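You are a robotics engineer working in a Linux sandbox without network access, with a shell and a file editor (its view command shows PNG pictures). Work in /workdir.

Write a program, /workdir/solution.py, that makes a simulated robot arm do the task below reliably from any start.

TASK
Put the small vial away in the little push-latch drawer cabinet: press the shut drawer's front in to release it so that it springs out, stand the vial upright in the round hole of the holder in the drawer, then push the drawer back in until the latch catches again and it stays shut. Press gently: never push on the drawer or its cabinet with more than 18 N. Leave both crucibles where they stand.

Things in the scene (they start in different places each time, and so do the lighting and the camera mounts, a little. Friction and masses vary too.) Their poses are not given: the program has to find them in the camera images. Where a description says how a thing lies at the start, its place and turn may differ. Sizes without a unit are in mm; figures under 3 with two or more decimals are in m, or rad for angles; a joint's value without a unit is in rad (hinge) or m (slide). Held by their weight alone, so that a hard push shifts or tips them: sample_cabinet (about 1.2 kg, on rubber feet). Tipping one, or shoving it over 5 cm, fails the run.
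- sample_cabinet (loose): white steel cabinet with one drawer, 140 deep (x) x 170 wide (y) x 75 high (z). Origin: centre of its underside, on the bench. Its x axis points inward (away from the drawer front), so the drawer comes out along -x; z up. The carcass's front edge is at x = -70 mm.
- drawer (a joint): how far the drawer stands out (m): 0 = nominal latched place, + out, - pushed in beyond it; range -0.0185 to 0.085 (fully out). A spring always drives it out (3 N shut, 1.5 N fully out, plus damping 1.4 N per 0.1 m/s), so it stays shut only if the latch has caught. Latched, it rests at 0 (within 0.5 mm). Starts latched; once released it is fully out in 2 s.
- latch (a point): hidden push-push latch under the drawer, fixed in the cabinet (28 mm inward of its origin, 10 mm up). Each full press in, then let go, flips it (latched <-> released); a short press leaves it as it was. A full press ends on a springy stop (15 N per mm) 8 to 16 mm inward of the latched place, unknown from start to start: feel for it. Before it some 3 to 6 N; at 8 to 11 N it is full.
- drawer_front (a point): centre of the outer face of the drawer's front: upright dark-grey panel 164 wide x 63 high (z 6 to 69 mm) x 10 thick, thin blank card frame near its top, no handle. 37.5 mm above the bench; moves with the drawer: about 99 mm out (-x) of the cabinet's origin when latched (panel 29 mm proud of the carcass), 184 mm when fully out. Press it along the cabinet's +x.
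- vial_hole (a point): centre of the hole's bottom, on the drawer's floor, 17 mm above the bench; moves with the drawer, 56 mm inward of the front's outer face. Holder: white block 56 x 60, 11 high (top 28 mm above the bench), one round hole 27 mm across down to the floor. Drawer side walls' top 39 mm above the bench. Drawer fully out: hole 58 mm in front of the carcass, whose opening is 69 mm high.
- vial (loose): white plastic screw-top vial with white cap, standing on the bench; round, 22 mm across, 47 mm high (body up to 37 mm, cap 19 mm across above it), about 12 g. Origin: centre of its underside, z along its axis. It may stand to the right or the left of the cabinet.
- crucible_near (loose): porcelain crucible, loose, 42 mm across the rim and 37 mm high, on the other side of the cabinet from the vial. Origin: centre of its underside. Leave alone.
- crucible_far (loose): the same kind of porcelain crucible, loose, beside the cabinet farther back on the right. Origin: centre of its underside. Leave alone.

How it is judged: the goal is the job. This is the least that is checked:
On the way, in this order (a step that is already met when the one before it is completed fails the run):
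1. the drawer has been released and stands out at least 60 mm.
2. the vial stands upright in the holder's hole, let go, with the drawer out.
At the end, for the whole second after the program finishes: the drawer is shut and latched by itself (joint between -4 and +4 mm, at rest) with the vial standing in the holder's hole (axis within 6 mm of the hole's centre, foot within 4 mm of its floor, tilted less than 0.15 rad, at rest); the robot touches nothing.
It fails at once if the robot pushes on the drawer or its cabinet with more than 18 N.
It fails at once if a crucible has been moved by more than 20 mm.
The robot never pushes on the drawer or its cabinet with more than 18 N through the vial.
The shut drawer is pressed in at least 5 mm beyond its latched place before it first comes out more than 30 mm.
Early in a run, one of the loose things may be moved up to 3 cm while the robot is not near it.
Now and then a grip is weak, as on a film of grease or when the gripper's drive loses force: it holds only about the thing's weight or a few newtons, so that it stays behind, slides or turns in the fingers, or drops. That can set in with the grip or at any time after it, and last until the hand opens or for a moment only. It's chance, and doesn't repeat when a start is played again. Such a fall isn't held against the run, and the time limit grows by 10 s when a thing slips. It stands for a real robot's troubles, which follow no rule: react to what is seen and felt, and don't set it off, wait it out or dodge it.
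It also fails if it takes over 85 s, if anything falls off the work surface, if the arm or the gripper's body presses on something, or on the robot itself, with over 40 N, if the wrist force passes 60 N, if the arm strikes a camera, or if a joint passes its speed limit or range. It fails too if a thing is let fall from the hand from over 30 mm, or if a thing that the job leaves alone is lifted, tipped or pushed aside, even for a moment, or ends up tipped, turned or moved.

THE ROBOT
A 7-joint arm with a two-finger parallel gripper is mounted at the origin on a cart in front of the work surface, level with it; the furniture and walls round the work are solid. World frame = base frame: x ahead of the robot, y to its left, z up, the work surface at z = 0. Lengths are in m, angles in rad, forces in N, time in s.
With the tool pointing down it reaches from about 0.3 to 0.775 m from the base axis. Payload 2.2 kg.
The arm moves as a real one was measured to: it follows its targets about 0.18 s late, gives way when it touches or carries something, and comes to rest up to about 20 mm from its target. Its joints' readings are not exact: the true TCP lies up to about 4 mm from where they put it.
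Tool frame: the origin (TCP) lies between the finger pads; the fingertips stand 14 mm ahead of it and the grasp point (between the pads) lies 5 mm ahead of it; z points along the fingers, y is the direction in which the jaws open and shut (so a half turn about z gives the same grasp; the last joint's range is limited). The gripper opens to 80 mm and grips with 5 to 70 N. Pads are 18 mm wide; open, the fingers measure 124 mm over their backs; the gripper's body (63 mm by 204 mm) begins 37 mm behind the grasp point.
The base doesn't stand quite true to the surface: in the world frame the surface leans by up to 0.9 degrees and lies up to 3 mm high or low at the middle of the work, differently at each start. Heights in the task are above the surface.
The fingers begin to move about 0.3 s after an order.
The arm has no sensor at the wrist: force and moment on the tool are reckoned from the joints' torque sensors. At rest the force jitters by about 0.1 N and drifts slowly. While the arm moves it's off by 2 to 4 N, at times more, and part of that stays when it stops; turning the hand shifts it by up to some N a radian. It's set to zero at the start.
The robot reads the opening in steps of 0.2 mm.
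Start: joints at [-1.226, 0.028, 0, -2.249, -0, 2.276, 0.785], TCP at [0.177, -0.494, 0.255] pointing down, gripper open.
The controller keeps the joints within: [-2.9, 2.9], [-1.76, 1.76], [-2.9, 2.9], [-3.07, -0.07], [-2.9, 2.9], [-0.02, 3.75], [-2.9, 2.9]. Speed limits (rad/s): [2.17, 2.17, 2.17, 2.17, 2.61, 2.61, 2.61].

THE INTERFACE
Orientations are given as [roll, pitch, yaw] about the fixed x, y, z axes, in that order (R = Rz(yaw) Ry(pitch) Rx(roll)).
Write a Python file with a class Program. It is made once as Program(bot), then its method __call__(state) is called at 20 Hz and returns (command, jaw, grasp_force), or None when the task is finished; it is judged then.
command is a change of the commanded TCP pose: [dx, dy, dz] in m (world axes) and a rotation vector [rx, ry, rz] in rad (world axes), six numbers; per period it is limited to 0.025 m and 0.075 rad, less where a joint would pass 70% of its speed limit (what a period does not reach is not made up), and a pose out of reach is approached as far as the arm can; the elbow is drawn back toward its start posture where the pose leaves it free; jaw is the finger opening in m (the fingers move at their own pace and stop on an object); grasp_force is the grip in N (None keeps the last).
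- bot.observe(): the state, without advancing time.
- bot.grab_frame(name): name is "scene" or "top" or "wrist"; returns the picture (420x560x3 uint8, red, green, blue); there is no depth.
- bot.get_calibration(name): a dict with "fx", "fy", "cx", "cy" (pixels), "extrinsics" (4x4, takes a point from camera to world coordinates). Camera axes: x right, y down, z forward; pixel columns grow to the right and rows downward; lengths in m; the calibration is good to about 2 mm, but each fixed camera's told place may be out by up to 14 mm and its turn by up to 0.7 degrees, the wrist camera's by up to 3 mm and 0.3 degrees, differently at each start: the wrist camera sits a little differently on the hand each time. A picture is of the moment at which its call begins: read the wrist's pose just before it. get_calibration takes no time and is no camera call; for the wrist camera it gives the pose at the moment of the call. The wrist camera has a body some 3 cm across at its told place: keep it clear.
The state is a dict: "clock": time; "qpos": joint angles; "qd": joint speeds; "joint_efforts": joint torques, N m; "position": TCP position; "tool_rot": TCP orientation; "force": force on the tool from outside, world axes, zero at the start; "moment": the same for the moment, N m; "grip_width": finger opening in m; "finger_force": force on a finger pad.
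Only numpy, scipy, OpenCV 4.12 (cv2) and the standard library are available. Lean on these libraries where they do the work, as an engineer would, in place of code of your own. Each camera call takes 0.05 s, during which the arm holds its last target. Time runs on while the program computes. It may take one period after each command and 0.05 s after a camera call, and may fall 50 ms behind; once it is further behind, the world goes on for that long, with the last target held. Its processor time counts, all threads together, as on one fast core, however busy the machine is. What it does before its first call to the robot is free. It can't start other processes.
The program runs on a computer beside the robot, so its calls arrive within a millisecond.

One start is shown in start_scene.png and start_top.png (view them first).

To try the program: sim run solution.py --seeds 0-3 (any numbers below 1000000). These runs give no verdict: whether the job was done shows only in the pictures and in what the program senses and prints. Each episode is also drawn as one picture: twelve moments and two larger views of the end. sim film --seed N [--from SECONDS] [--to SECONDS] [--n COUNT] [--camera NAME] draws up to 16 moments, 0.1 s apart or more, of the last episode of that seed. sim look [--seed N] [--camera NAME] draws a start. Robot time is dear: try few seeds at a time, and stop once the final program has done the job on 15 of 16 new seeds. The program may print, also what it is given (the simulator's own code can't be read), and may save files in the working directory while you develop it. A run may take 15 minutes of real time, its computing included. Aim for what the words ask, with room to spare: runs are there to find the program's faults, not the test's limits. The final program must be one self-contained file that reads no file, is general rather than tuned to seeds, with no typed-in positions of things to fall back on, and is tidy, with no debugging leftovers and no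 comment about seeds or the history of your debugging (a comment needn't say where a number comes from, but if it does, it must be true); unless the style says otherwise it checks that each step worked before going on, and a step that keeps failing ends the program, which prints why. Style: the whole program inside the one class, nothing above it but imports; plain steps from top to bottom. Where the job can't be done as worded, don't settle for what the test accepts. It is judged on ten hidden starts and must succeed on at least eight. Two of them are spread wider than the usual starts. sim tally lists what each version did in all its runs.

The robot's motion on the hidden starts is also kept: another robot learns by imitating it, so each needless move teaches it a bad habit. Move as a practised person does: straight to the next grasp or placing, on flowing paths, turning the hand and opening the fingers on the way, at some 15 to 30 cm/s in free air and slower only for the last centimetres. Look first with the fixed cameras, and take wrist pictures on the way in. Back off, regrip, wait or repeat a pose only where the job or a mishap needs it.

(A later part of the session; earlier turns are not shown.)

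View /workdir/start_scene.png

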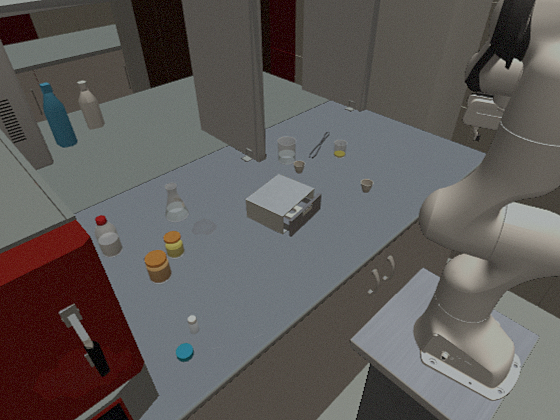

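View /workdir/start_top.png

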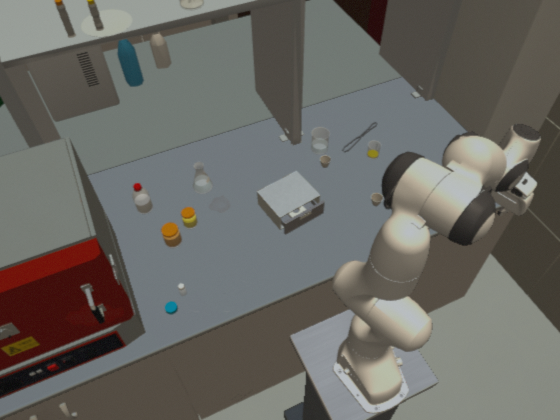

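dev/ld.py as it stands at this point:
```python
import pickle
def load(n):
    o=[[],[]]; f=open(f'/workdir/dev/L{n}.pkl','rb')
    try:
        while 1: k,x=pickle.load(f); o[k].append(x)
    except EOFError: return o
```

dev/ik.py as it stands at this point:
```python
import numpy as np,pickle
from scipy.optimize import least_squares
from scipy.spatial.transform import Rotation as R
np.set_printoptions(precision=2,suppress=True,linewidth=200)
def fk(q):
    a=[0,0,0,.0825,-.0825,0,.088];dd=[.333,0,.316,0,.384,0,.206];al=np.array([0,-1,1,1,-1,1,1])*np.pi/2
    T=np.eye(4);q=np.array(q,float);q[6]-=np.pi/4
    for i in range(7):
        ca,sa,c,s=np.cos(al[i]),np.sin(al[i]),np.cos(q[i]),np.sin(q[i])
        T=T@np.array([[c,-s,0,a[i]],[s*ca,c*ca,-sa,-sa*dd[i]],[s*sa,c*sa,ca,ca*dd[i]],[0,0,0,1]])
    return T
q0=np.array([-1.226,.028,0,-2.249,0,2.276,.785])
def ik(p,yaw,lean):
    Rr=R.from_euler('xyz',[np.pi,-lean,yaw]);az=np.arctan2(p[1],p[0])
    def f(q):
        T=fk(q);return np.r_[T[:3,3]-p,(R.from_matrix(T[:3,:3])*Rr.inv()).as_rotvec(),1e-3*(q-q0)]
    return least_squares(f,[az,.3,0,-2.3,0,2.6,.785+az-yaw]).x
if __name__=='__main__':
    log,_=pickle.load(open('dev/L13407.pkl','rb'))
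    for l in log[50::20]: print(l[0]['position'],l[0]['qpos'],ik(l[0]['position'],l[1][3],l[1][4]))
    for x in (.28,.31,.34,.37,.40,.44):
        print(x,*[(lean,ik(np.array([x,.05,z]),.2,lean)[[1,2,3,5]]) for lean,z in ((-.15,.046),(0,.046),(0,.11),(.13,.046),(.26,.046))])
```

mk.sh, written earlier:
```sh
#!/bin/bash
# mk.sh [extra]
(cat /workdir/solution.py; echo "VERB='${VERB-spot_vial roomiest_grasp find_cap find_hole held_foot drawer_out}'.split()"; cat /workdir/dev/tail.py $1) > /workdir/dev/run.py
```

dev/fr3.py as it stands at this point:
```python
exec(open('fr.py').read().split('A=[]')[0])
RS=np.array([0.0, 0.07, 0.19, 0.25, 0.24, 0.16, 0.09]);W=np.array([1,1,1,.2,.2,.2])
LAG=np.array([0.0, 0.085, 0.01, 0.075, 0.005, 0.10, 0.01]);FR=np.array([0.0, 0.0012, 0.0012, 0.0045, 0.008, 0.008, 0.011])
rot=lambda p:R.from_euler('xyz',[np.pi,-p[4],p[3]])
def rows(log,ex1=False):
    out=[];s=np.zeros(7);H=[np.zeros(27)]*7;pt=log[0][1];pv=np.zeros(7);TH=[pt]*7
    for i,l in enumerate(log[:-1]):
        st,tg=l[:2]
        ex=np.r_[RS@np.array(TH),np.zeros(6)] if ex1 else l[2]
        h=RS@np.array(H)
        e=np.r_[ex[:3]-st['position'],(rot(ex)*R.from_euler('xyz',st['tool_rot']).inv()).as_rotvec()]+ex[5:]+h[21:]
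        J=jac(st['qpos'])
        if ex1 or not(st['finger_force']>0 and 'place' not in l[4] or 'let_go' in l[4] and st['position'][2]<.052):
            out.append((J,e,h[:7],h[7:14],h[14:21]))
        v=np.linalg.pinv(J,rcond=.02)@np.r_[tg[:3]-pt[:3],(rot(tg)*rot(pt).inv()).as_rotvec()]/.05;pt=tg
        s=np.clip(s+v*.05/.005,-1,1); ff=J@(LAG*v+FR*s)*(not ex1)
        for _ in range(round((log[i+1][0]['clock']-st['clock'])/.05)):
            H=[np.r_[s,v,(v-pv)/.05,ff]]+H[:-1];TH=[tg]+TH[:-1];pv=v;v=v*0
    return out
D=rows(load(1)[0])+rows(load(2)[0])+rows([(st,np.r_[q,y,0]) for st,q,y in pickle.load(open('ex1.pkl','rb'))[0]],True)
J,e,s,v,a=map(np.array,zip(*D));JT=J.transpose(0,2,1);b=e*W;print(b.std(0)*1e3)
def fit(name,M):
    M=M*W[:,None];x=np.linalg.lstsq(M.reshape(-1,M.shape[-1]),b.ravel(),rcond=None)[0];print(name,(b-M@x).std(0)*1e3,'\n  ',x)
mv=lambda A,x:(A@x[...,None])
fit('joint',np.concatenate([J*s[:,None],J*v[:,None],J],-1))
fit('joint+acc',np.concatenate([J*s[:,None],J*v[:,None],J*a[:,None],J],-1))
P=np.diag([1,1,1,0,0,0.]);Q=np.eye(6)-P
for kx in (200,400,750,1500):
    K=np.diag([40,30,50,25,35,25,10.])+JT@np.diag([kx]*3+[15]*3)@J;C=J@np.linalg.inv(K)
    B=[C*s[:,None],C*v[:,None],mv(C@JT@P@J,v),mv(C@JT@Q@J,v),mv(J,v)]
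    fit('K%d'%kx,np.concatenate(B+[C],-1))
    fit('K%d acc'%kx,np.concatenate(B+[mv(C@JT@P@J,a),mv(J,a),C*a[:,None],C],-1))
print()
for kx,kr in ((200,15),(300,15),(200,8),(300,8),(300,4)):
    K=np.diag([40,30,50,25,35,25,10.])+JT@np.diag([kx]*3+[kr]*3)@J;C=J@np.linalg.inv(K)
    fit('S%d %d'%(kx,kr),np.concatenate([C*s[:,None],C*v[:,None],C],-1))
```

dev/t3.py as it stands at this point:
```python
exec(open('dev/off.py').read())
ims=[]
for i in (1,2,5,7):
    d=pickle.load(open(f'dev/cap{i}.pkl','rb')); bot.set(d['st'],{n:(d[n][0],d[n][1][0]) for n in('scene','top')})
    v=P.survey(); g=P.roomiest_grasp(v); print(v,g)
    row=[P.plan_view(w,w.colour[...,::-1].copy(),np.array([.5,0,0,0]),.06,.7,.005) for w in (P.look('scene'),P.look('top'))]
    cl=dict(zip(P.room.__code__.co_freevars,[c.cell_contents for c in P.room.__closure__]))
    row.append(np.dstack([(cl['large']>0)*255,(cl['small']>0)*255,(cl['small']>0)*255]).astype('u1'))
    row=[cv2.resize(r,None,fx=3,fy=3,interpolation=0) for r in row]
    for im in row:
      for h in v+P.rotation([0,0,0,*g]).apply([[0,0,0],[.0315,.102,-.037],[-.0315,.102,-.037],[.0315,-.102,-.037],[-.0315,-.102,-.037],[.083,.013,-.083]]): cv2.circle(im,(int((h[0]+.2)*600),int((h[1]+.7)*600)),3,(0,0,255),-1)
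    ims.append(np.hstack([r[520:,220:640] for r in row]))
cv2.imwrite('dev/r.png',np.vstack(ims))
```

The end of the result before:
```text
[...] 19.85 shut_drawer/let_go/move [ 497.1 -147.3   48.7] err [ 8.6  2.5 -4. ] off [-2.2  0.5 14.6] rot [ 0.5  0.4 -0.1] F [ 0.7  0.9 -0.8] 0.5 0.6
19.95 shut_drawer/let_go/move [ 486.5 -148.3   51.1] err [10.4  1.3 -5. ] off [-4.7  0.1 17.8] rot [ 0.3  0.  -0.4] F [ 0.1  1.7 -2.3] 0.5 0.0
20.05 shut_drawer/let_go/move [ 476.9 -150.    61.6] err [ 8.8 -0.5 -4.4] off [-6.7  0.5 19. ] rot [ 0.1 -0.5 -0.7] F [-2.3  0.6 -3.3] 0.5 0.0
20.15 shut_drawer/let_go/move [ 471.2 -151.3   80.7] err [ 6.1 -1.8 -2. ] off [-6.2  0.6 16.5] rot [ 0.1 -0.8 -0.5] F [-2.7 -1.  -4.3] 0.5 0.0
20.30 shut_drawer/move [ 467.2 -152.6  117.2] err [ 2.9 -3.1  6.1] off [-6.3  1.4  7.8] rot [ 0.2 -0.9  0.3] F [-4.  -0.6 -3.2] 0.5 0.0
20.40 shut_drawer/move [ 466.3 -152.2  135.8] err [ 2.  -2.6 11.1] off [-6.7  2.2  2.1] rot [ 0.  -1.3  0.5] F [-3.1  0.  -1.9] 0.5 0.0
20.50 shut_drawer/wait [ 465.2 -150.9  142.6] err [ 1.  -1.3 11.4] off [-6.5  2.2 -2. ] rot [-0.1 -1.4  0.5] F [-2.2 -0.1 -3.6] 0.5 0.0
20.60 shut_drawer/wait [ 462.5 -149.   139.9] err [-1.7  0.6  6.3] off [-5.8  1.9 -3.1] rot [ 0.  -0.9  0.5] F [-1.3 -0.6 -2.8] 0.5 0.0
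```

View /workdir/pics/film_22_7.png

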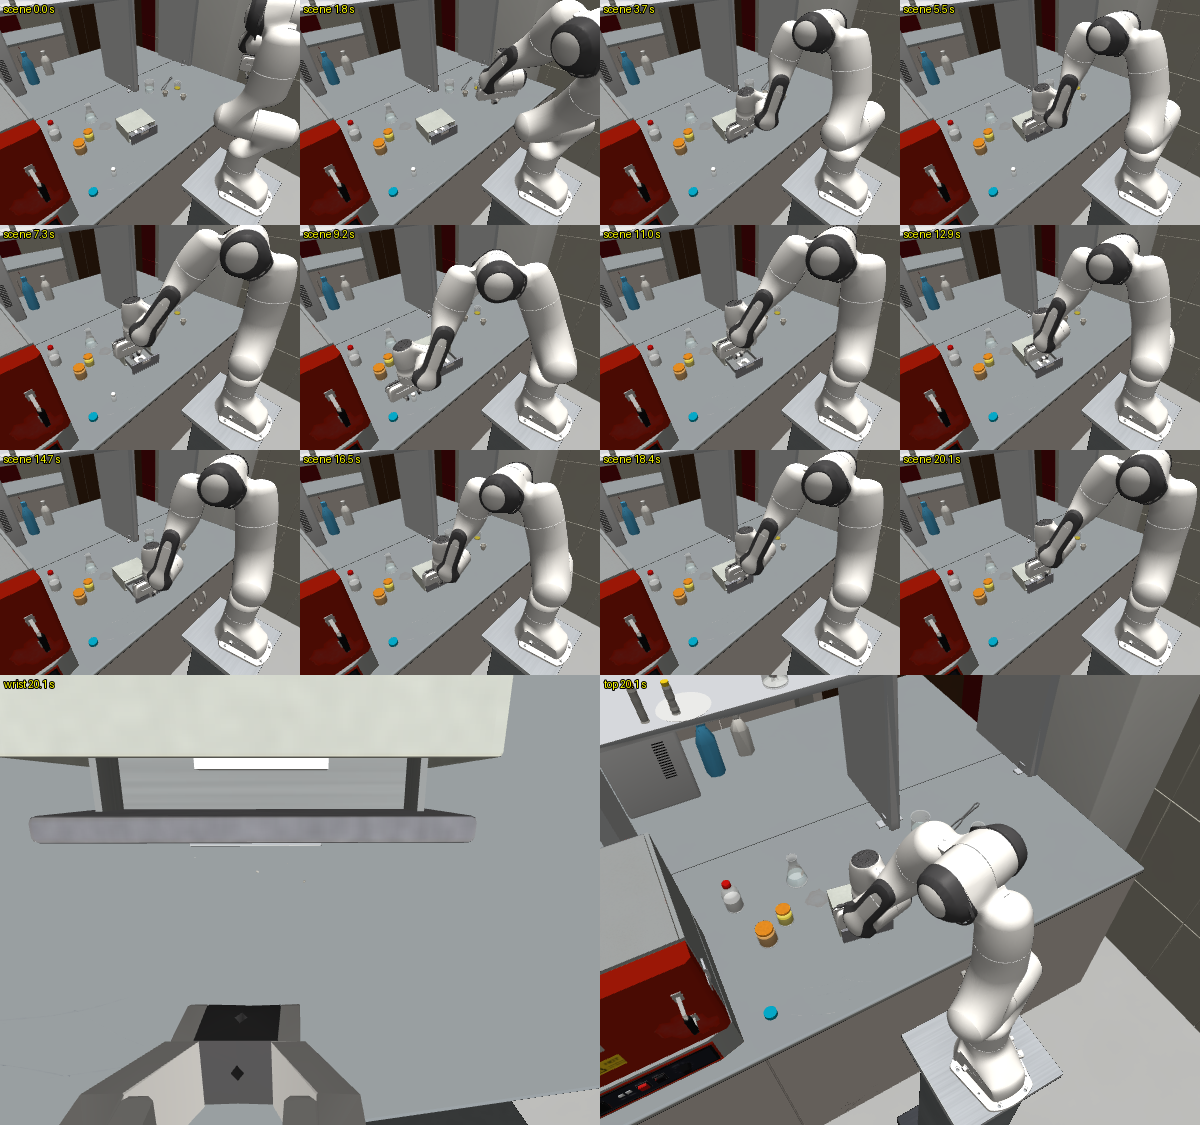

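```bash
cd /workdir/dev; mkdir -p keep; for n in 13407 13157 10752 11571 9651 14560; do cp L$n.pkl L9$n.pkl; done
python3 - <<'E'
s=open('fr3.py').read()
s=s[:s.index("D=rows")]
s=s.replace("ff=J@(LAG*v+FR*s)*(not ex1)","ff=J@np.linalg.solve(np.diag([40,30,50,25,35,25,10.])+J.T@np.diag([250]*3+[8]*3)@J,np.array([0.0, 4.1, 0.25, 2.1, 0.45, 0.47, 0.33])*v+np.array([0.11, 0.14, 0.30, 0.90, 0.55, 0.42, 0.20])*s)")
s=s.replace("h[14:21]))","h[14:21],st['joint_efforts'],'pick' in l[4] and st['position'][2]<.1 or 'insert' in l[4] or l[4]=='place/move' and v0[2]<-.02,AH[-1]))").replace("out=[];","out=[];v0=np.zeros(3);AH=[np.zeros((7,14))];")
s=s.replace("        v=np.linalg.pinv","        v0=(tg[:3]-pt[:3])/.05\n        v=np.linalg.pinv").replace("TH=[tg]+TH[:-1];","TH=[tg]+TH[:-1];AH=[np.c_[v-pv,AH[0][:,:-1]]];")
s+='''
D=sum([rows(load('9'+n)[0]) for n in '13407 13157 10752 11571 9651 14560'.split()],[])
J,e,s,v,a,tau,fine,AH=map(np.array,zip(*D));JT=J.transpose(0,2,1);w=(1+2*fine)[:,None]*W
def fit(name,M):
    x=np.linalg.lstsq((M*w[...,None]).reshape(-1,M.shape[-1]),(e*w).ravel(),rcond=None)[0];r=(e-M@x)*W*1e3;print(name,r.std(0)[:3],r[fine].std(0)[:3],'\\n  ',x)
mv=lambda A,x:(A@x[...,None]);P=np.diag([1,1,1,0,0,0.])
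for kx,kr in ((100,8),(250,8),(400,8)):
    K=np.diag([40,30,50,25,35,25,10.])+JT@np.diag([kx]*3+[kr]*3)@J;C=J@np.linalg.inv(K)
    fit('S%d %d'%(kx,kr),np.concatenate([C*s[:,None],C*v[:,None],C],-1))
    fit(' +acc',np.concatenate([C*s[:,None],C*v[:,None],mv(C@JT@P@J,a),C],-1))
    fit(' +fir',np.concatenate([C*s[:,None],C*v[:,None],J@AH,C],-1))
'''
open('fr4.py','w').write(s)
E
python3 fr4.py
cat > drop.py <<'E'
def _m(s,r):
    t=s.state['clock']
    if s.tag().startswith('place') and not hasattr(s,'t0'): s.t0=t
    if hasattr(s,'t0') and s.t0+s.when<=t<s.t0+s.when+.15: return (r[0],.032,r[2])
    return r
_i=Program.__init__
def _init(s,bot):
    _i(s,bot); s.when=WHEN.get(int(bot.get_calibration('scene')['extrinsics'][0,3]*-1e5),.8)
Program.__init__=_init; Program.meddle=_m
E
echo "WHEN={13157:.15,10752:.9,11571:1.25,9651:1.55}" > when.py; cd ..; VERB="" dev/mk.sh "dev/when.py dev/drop.py"; sim run dev/run.py --seeds 3-6
```

```text
S100 8 [2.8543 2.4199 3.538 ] [2.727  2.0997 2.3864] 
   [-0.1174  0.2517 -0.0019  0.3288  0.8448  0.4856  0.3152 -0.0399  2.7912  0.6501  2.7296 -0.4099  0.7642  0.1092 -0.1392 -0.2388  0.2671  0.5323  0.1993 -0.3688 -0.0825]
 +acc [2.9211 1.9348 3.0074] [2.6486 1.9047 2.1824] 
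   [-0.0625  0.2897  0.0836  0.3768  0.8202  0.4458  0.3144 -0.2027  2.724   0.5552  2.5942 -0.3475  0.8454  0.1251  1.0483 -0.1994 -0.2313  0.3508  0.4794  0.1525 -0.3521 -0.0739]
 +fir [2.8421 1.8653 2.7767] [2.7966 1.9371 2.0195] 
   [-0.0744  0.3408  0.087   0.4031  0.8396  0.5014  0.3224 -0.1991  2.634   0.7019  2.5548 -0.3334  0.6866  0.1581  0.0104  0.016   0.0161  0.0152  0.0148  0.0166  0.0162  0.0134  0.0087  0.0038
 -0.0012 -0.0053 -0.0086 -0.0085 -0.1979 -0.2721  0.3508  0.4684  0.1542 -0.3682 -0.077 ]
S250 8 [2.5876 2.3604 3.2409] [2.6606 1.9268 2.1613] 
   [-0.1123  0.2187  0.0016  0.5508  0.8535  0.5816  0.3252  0.0362  3.9504  0.9968  3.6659 -0.242   0.2271  0.137  -0.1855 -0.4535  0.3909  0.8172  0.1487 -0.2684 -0.0741]
 +acc [2.6137 1.897  2.6379] [2.6044 1.7141 1.9821] 
   [-0.0148  0.272   0.1434  0.6141  0.8232  0.5474  0.3216 -0.2793  3.8492  0.8007  3.4837 -0.1686  0.2918  0.1446  1.8615 -0.2309 -0.4356  0.461   0.7348  0.1199 -0.2616 -0.0688]
 +fir [2.5797 1.8263 2.3419] [2.7334 1.7183 1.7447] 
   [-0.0126  0.3457  0.1637  0.6593  0.8404  0.6033  0.3298 -0.3946  3.6416  0.8703  3.3232 -0.2101  0.1048  0.1645  0.0093  0.014   0.0147  0.015   0.0157  0.0182  0.0178  0.0149  0.01    0.0055
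  0.0007 -0.0035 -0.0071 -0.0074 -0.2148 -0.4842  0.449   0.7105  0.1313 -0.276  -0.0742]
S400 8 [2.5706 2.3544 3.2258] [2.6472 1.858  2.0974] 
   [-0.0852  0.1831  0.0031  0.7412  0.8485  0.6734  0.3272  0.02    4.9815  1.3184  4.1872 -0.1477 -0.2704  0.1488 -0.1801 -0.6598  0.4491  1.1018  0.1347 -0.168  -0.0718]
 +acc [2.5806 1.8735 2.6167] [2.6074 1.6481 1.9335] 
   [ 0.0438  0.2564  0.1855  0.8113  0.8126  0.645   0.322  -0.4036  4.8323  1.0447  3.9872 -0.0643 -0.2207  0.153   2.616  -0.2149 -0.6352  0.5082  0.9965  0.1178 -0.1714 -0.0688]
 +fir [2.5667 1.8006 2.2885] [2.726  1.6385 1.6681] 
   [ 0.0676  0.3483  0.2252  0.8709  0.8262  0.7035  0.33   -0.6787  4.5178  0.9809  3.7239 -0.1301 -0.425   0.1641  0.0082  0.0124  0.0136  0.0148  0.0161  0.0192  0.0187  0.0157  0.0108  0.0067
  0.002  -0.0023 -0.0059 -0.0065 -0.1929 -0.6878  0.4951  0.9598  0.1332 -0.1874 -0.0752]
seed 3: ran (14.4 s)
  peaks (forces smoothed over 0.04 s; joint_speed as a share of its limit): {'wrist_N': 9.05, 'joint_speed': 0.46}
  printed:
    log 13157
    The vial slipped out of the fingers.
    Stopped: no recovery
seed 4: ran (16.65 s)
  peaks (forces smoothed over 0.04 s; joint_speed as a share of its limit): {'wrist_N': 11.35, 'joint_speed': 0.3}
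  printed:
    log 10752
    The vial slipped out of the fingers.
    Stopped: no recovery
seed 5: ran (18.3 s)
  peaks (forces smoothed over 0.04 s; joint_speed as a share of its limit): {'wrist_N': 13.15, 'joint_speed': 0.32}
  printed:
    log 11571
    The vial does not stand in the hole.
    Stopped: no recovery
seed 6: ran (18.9 s)
  peaks (forces smoothed over 0.04 s; joint_speed as a share of its limit): {'wrist_N': 10.31, 'joint_speed': 0.3}
  printed:
    log 9651
    The vial does not stand in the hole.
    Stopped: no recovery
seed 3 drawn, picture: /workdir/pics/film_26_3.png
seed 4 drawn, picture: /workdir/pics/film_26_4.png
seed 5 drawn, picture: /workdir/pics/film_26_5.png
seed 6 drawn, picture: /workdir/pics/film_26_6.png
4 run
```

```bash
cd /workdir/dev; cat > v5.py <<'E'
import sys,cv2,numpy as np
from ld import load
rows=[]
for n in sys.argv[1:]:
    log,pics=load(n)
    print(n,[(round(l[0]['clock'],2),round(l[0]['grip_width']*1e3),(l[0]['position']*1e3).round().tolist()) for l in log if l[4].startswith('place')][::5])
    p=[p for p in pics if p[4]=='recover']
    rows.append(np.hstack([p[i][3][...,::-1] for i in (0,2,3,4)]))
cv2.imwrite('w.png',np.vstack(rows))
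E
python3 v5.py 13157 10752 11571 9651
```

View /workdir/dev/w.png

```text
13157 [(9.5, 21, [575.0, -390.0, 34.0]), (9.8, 21, [575.0, -390.0, 38.0]), (10.05, 27, [574.0, -389.0, 85.0]), (10.3, 16, [561.0, -364.0, 128.0])]
10752 [(11.0, 21, [510.0, -384.0, 41.0]), (11.3, 21, [510.0, -384.0, 44.0]), (11.55, 21, [510.0, -382.0, 88.0]), (11.8, 21, [512.0, -346.0, 122.0]), (12.05, 21, [523.0, -267.0, 113.0]), (12.3, 27, [531.0, -204.0, 111.0]), (12.55, 16, [539.0, -144.0, 119.0])]
11571 [(10.2, 21, [444.0, -270.0, 37.0]), (10.5, 21, [445.0, -270.0, 39.0]), (10.75, 21, [447.0, -271.0, 81.0]), (11.0, 21, [454.0, -248.0, 123.0]), (11.25, 21, [474.0, -174.0, 118.0]), (11.5, 21, [493.0, -110.0, 119.0]), (11.75, 21, [520.0, -58.0, 125.0]), (12.05, 21, [539.0, -12.0, 122.0]), (12.35, 0, [538.0, -10.0, 96.0]), (12.6, 0, [538.0, -11.0, 90.0]), (12.85, 0, [538.0, -9.0, 85.0]), (13.1, 0, [537.0, -9.0, 75.0]), (13.35, 0, [536.0, -9.0, 66.0]), (13.6, 0, [536.0, -9.0, 59.0]), (13.85, 0, [537.0, -9.0, 58.0]), (14.1, 16, [537.0, -9.0, 58.0]), (14.35, 41, [537.0, -9.0, 58.0])]
9651 [(10.7, 21, [497.0, 292.0, 44.0]), (11.0, 21, [497.0, 292.0, 47.0]), (11.25, 21, [499.0, 293.0, 89.0]), (11.5, 21, [501.0, 257.0, 123.0]), (11.75, 21, [512.0, 177.0, 115.0]), (12.0, 21, [524.0, 115.0, 113.0]), (12.25, 21, [536.0, 54.0, 120.0]), (12.5, 21, [543.0, -13.0, 126.0]), (12.8, 26, [553.0, -57.0, 129.0]), (13.1, 1, [555.0, -60.0, 97.0]), (13.35, 0, [556.0, -60.0, 89.0]), (13.6, 0, [557.0, -62.0, 86.0]), (13.85, 0, [556.0, -62.0, 76.0]), (14.1, 0, [556.0, -61.0, 65.0]), (14.35, 0, [556.0, -62.0, 61.0]), (14.6, 7, [557.0, -62.0, 61.0]), (14.85, 31, [557.0, -62.0, 61.0]), (15.1, 46, [558.0, -61.0, 70.0])]
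```

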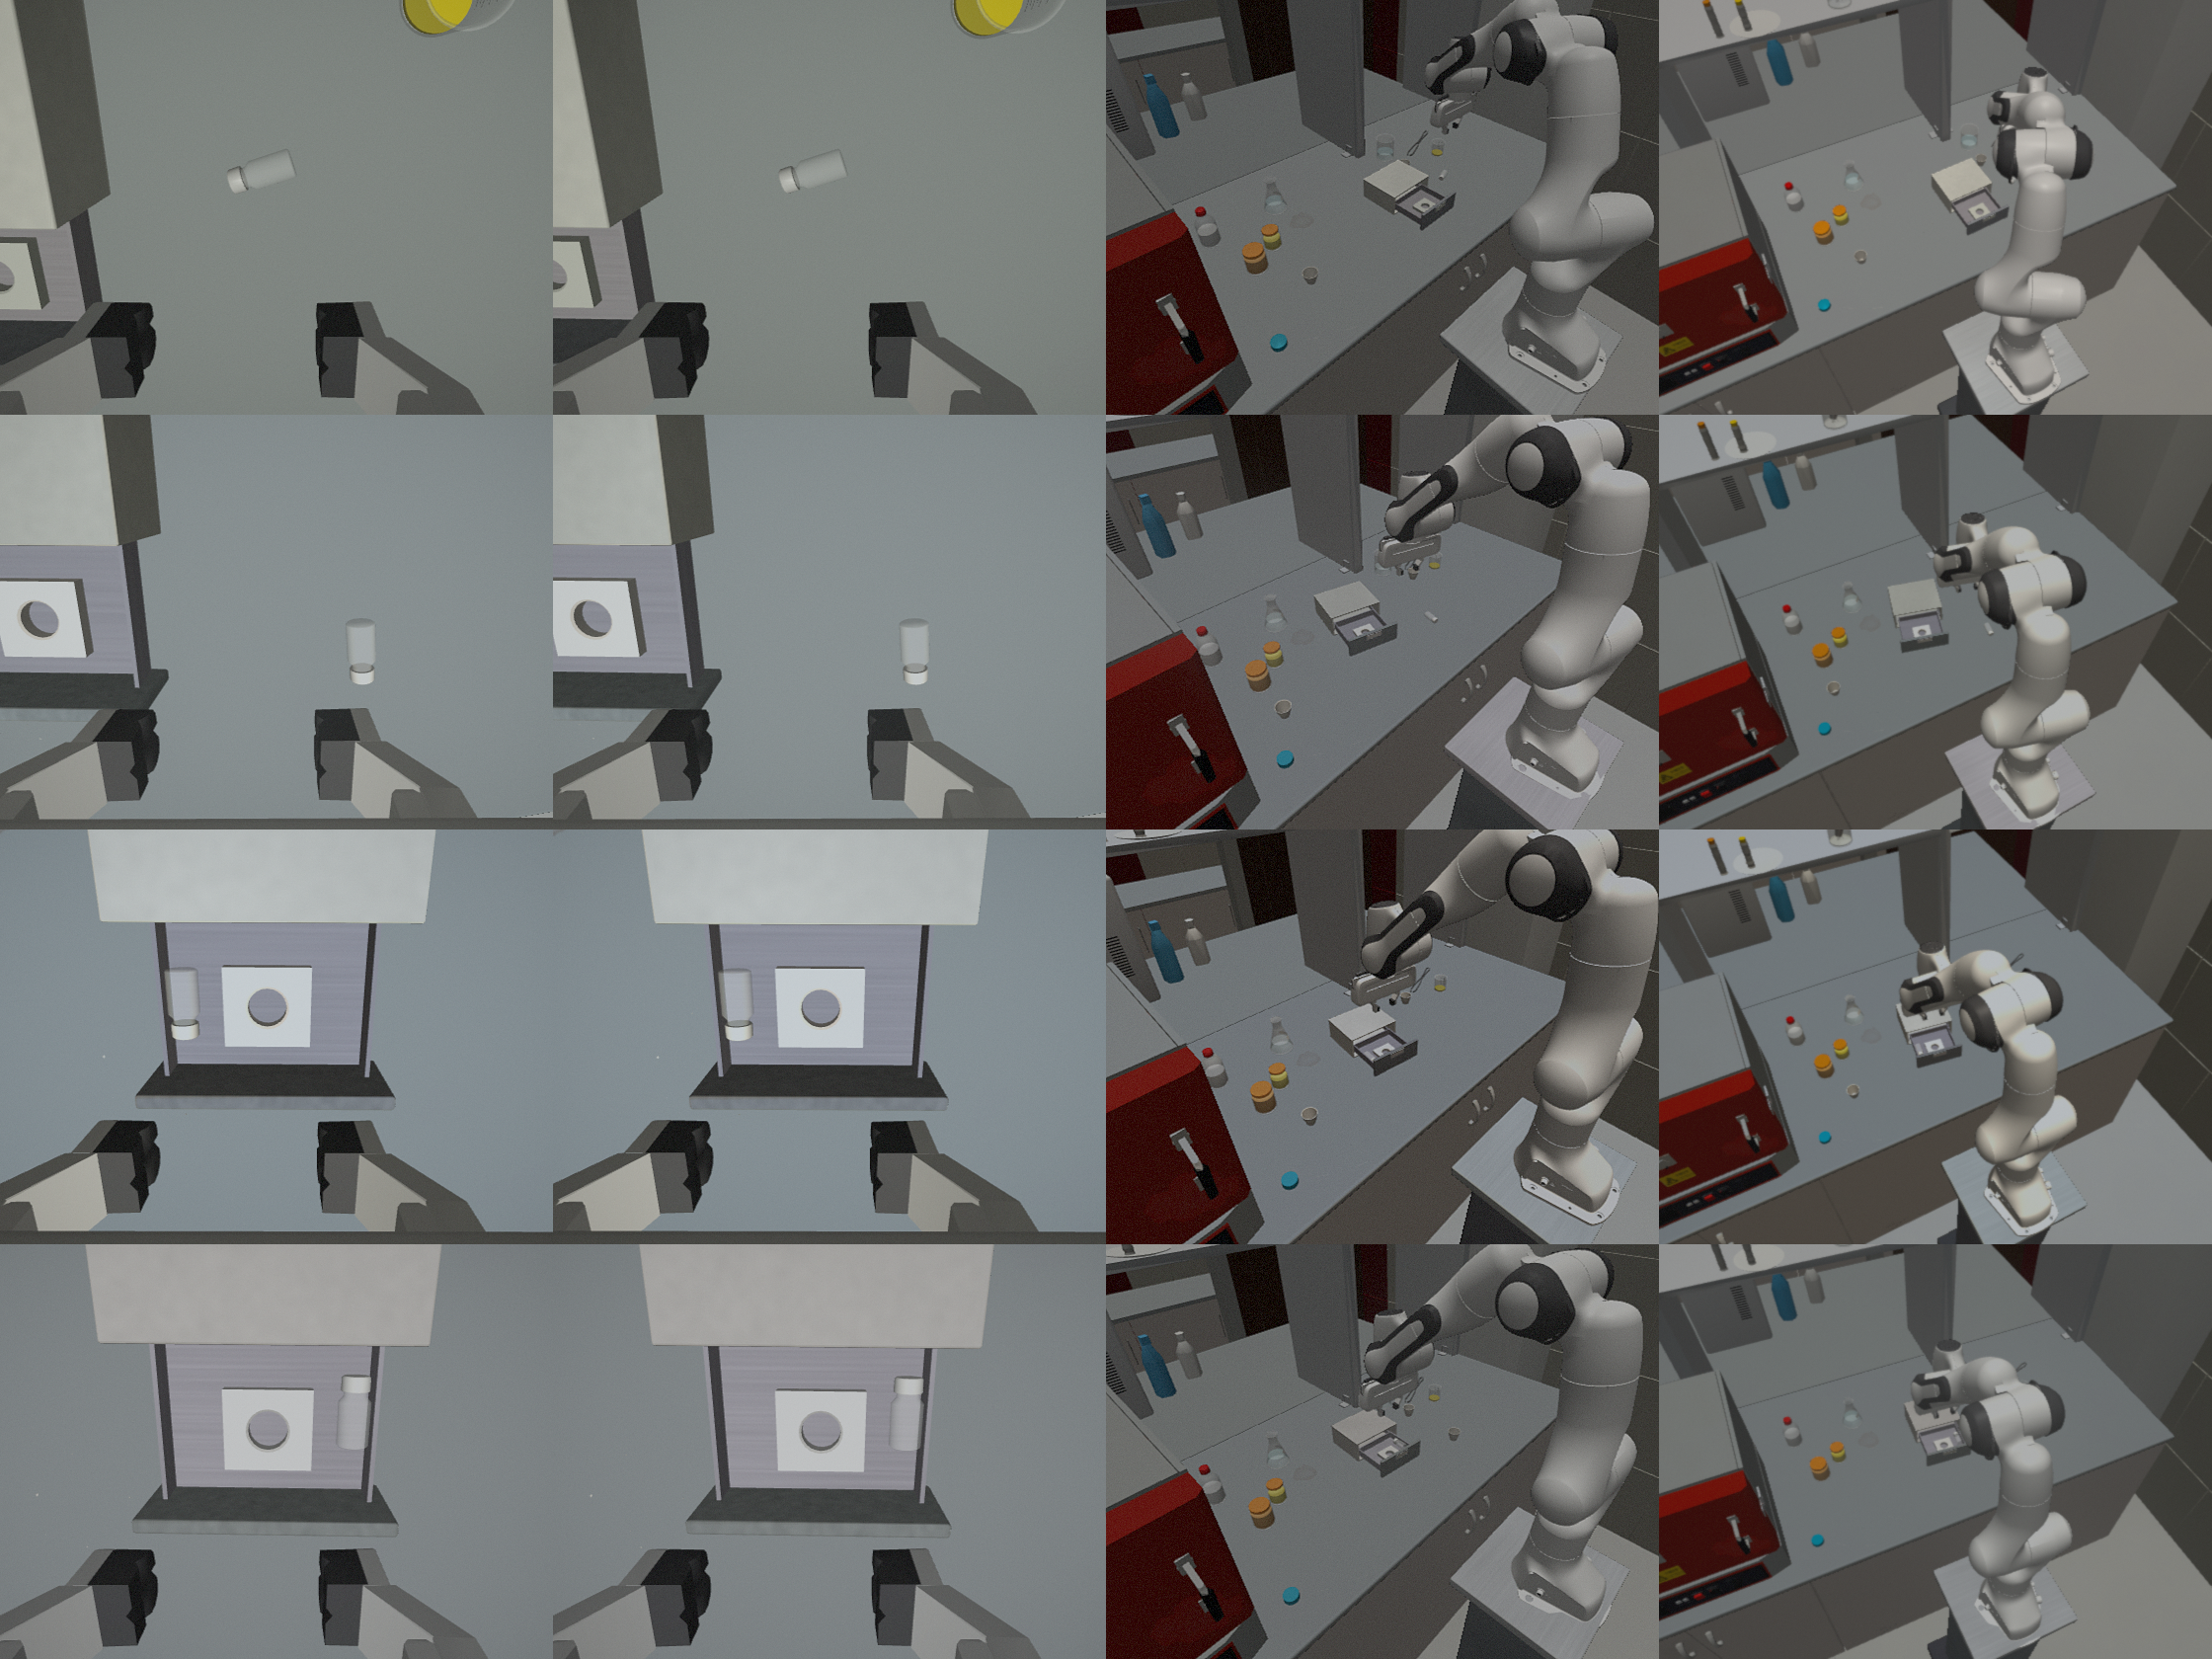

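```bash
cd /workdir/dev; cat > ik2.py <<'E'
from ik import *
lo=np.array([-2.9,-1.76,-2.9,-3.07,-2.9,-.02,-2.9]);hi=np.array([2.9,1.76,2.9,-.07,2.9,3.75,2.9])
def path(r,yaw,lean,z):
    q=np.array([0,.2,0,-2.2,0,2.4,.785]);m=9
    for u in np.linspace(0,1,12):
        Rr=R.from_euler('xyz',[np.pi,-lean*max(0,2*u-1),yaw*min(1,2*u)]);p=np.array([r,0,.15+(z-.15)*max(0,2*u-1)]);qq=q.copy()
        f=lambda q:np.r_[fk(q)[:3,3]-p,(R.from_matrix(fk(q)[:3,:3])*Rr.inv()).as_rotvec(),2e-3*(q-qq)]
        s=least_squares(f,q,max_nfev=20);q=s.x;mm=np.minimum(q-lo,hi-q)
    return '%5.2f/%d%s'%(mm.min(),mm.argmin()+1,'!' if abs(s.fun[:6]).max()>1e-3 else ' ')
Y=(-1.9,-1.57,-1,0,1,1.57,2,2.5,3.1);print(Y)
for lean in(-.7,.87,.4,-.4):
  for r in (.42,.55,.68): print(lean,r,*[path(r,y,lean,.02) for y in Y])
E
python3 ik2.py
cat > t5.py <<'E'
import os; os.chdir('/workdir')
exec(open('dev/off.py').read())
sys.path.insert(0,'dev');from ld import load
def find(self,view,around,window,cell,headings):
    frame=np.r_[around,0.]; n=round(.036/cell)
    plan=self.plan_view(view,view.green[:view.last_row],frame,.011,window+.036,cell)
    unseen=plan==0; plan[unseen]=np.median(plan[~unseen])
    y,x=np.mgrid[-n:n+1,-n:n+1]*cell; found=[]
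    for h in headings:
        al=x*np.cos(h)+y*np.sin(h)+.0235; ac=y*np.cos(h)-x*np.sin(h)
        t=.4*((al>0)&(al<.036)&(abs(ac)<.009))+1.*((al>.039)&(al<.047)&(abs(ac)<.008))
        s=cv2.matchTemplate(plan,cv2.GaussianBlur(t.astype('f4'),(0,0),.001/cell),cv2.TM_CCOEFF_NORMED)
        b,p=self.best_cell(s,frame,.011,cell); found.append((b,*p,h))
    found=np.array(found); i=found[:,0].argmax()
    return found[i],found[(i+len(found)//2)%len(found),0]
for n in sys.argv[1:]:
    log,pics=load(n)
    for p in [p for p in pics if p[4]=='recover'][:1]+[p for p in pics if p[4]=='pick'][:1]:
        w=view(p);t=time.process_time();print(n,p[4],find(P,w,np.r_[w.eye[:2],0],.2,.0015,np.arange(0,6.28,np.pi/12)),time.process_time()-t)
E
python3 t5.py 13157 10752 11571 9651
```

```text
(-1.9, -1.57, -1, 0, 1, 1.57, 2, 2.5, 3.1)
-0.7 0.42  0.58/4   0.64/4   0.80/4   0.97/4   0.80/4   0.64/4   0.57/4   0.53/4  -0.44/6 
-0.7 0.55  0.94/4   1.05/4   0.99/2   0.86/2   0.99/2   1.05/4   0.92/4   0.89/5  -0.12/6 
-0.7 0.68  0.89/2   0.81/2   0.58/2   0.31/2!  0.58/2   0.81/2   0.90/2   0.86/6   0.15/6 
0.87 0.42 -0.69/7  -0.70/7  -0.82/7  -0.71/6   0.55/4   0.70/4   0.86/4   0.76/7   0.54/7 
0.87 0.55 -0.30/7  -0.24/7   0.07/7  -0.37/6   0.65/6   0.92/2   0.86/2   0.76/2   0.69/2 
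0.87 0.68 -0.06/7   0.06/7   0.37/7  -0.06/6   0.56/2   0.60/2   0.44/2   0.27/2!  0.30/2!
0.4 0.42 -0.48/7  -0.38/7  -0.37/7   0.08/6   0.56/4   0.56/4   0.62/4   0.69/4   0.54/7 
0.4 0.55 -0.06/7   0.15/7   0.65/7   0.36/6   0.73/6   0.93/4   1.04/4   1.03/2   0.76/7 
0.4 0.68  0.10/7   0.35/7   0.85/7   0.63/6   0.87/2   0.80/2   0.74/2   0.65/2   0.60/2 
-0.4 0.42  0.53/4   0.55/4   0.64/4   0.73/4   0.64/4   0.55/4   0.53/4   0.26/6   0.08/6 
-0.4 0.55  0.90/4   0.96/4   1.09/4   1.05/2   1.09/4   0.96/4   0.88/4   0.58/6   0.35/6 
-0.4 0.68  0.83/7   0.88/2   0.78/2   0.66/2   0.78/2   0.88/2   0.93/2   0.92/6   0.71/6 
13157 recover (array([ 0.8314,  0.5561, -0.3501,  0.011 ,  1.8326]), np.float64(0.6751428842544556)) 0.03799229599999998
13157 pick (array([ 0.6026,  0.5599, -0.4075,  0.011 ,  1.5708]), np.float64(0.5928478240966797)) 0.03319920700000001
10752 recover (array([ 0.8465,  0.4708, -0.189 ,  0.011 ,  2.8798]), np.float64(0.6601411700248718)) 0.03364392700000007
10752 pick (array([ 0.6217,  0.4871, -0.3956,  0.011 ,  1.0472]), np.float64(0.6197063326835632)) 0.032297366999999966
11571 recover (array([ 0.4679,  0.5365, -0.0337,  0.011 ,  2.8798]), np.float64(0.4653911292552948)) 0.029802687999999966
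11571 pick (array([ 0.6081,  0.4212, -0.2684,  0.011 ,  5.7596]), np.float64(0.5914905667304993)) 0.02956919899999999
9651 recover (array([ 0.4613,  0.5394, -0.0851,  0.011 ,  6.0214]), np.float64(0.46083372831344604)) 0.029899957999999893
9651 pick (array([0.5671, 0.4807, 0.3116, 0.011 , 4.1888]), np.float64(0.5312581062316895)) 0.02971150899999997
```

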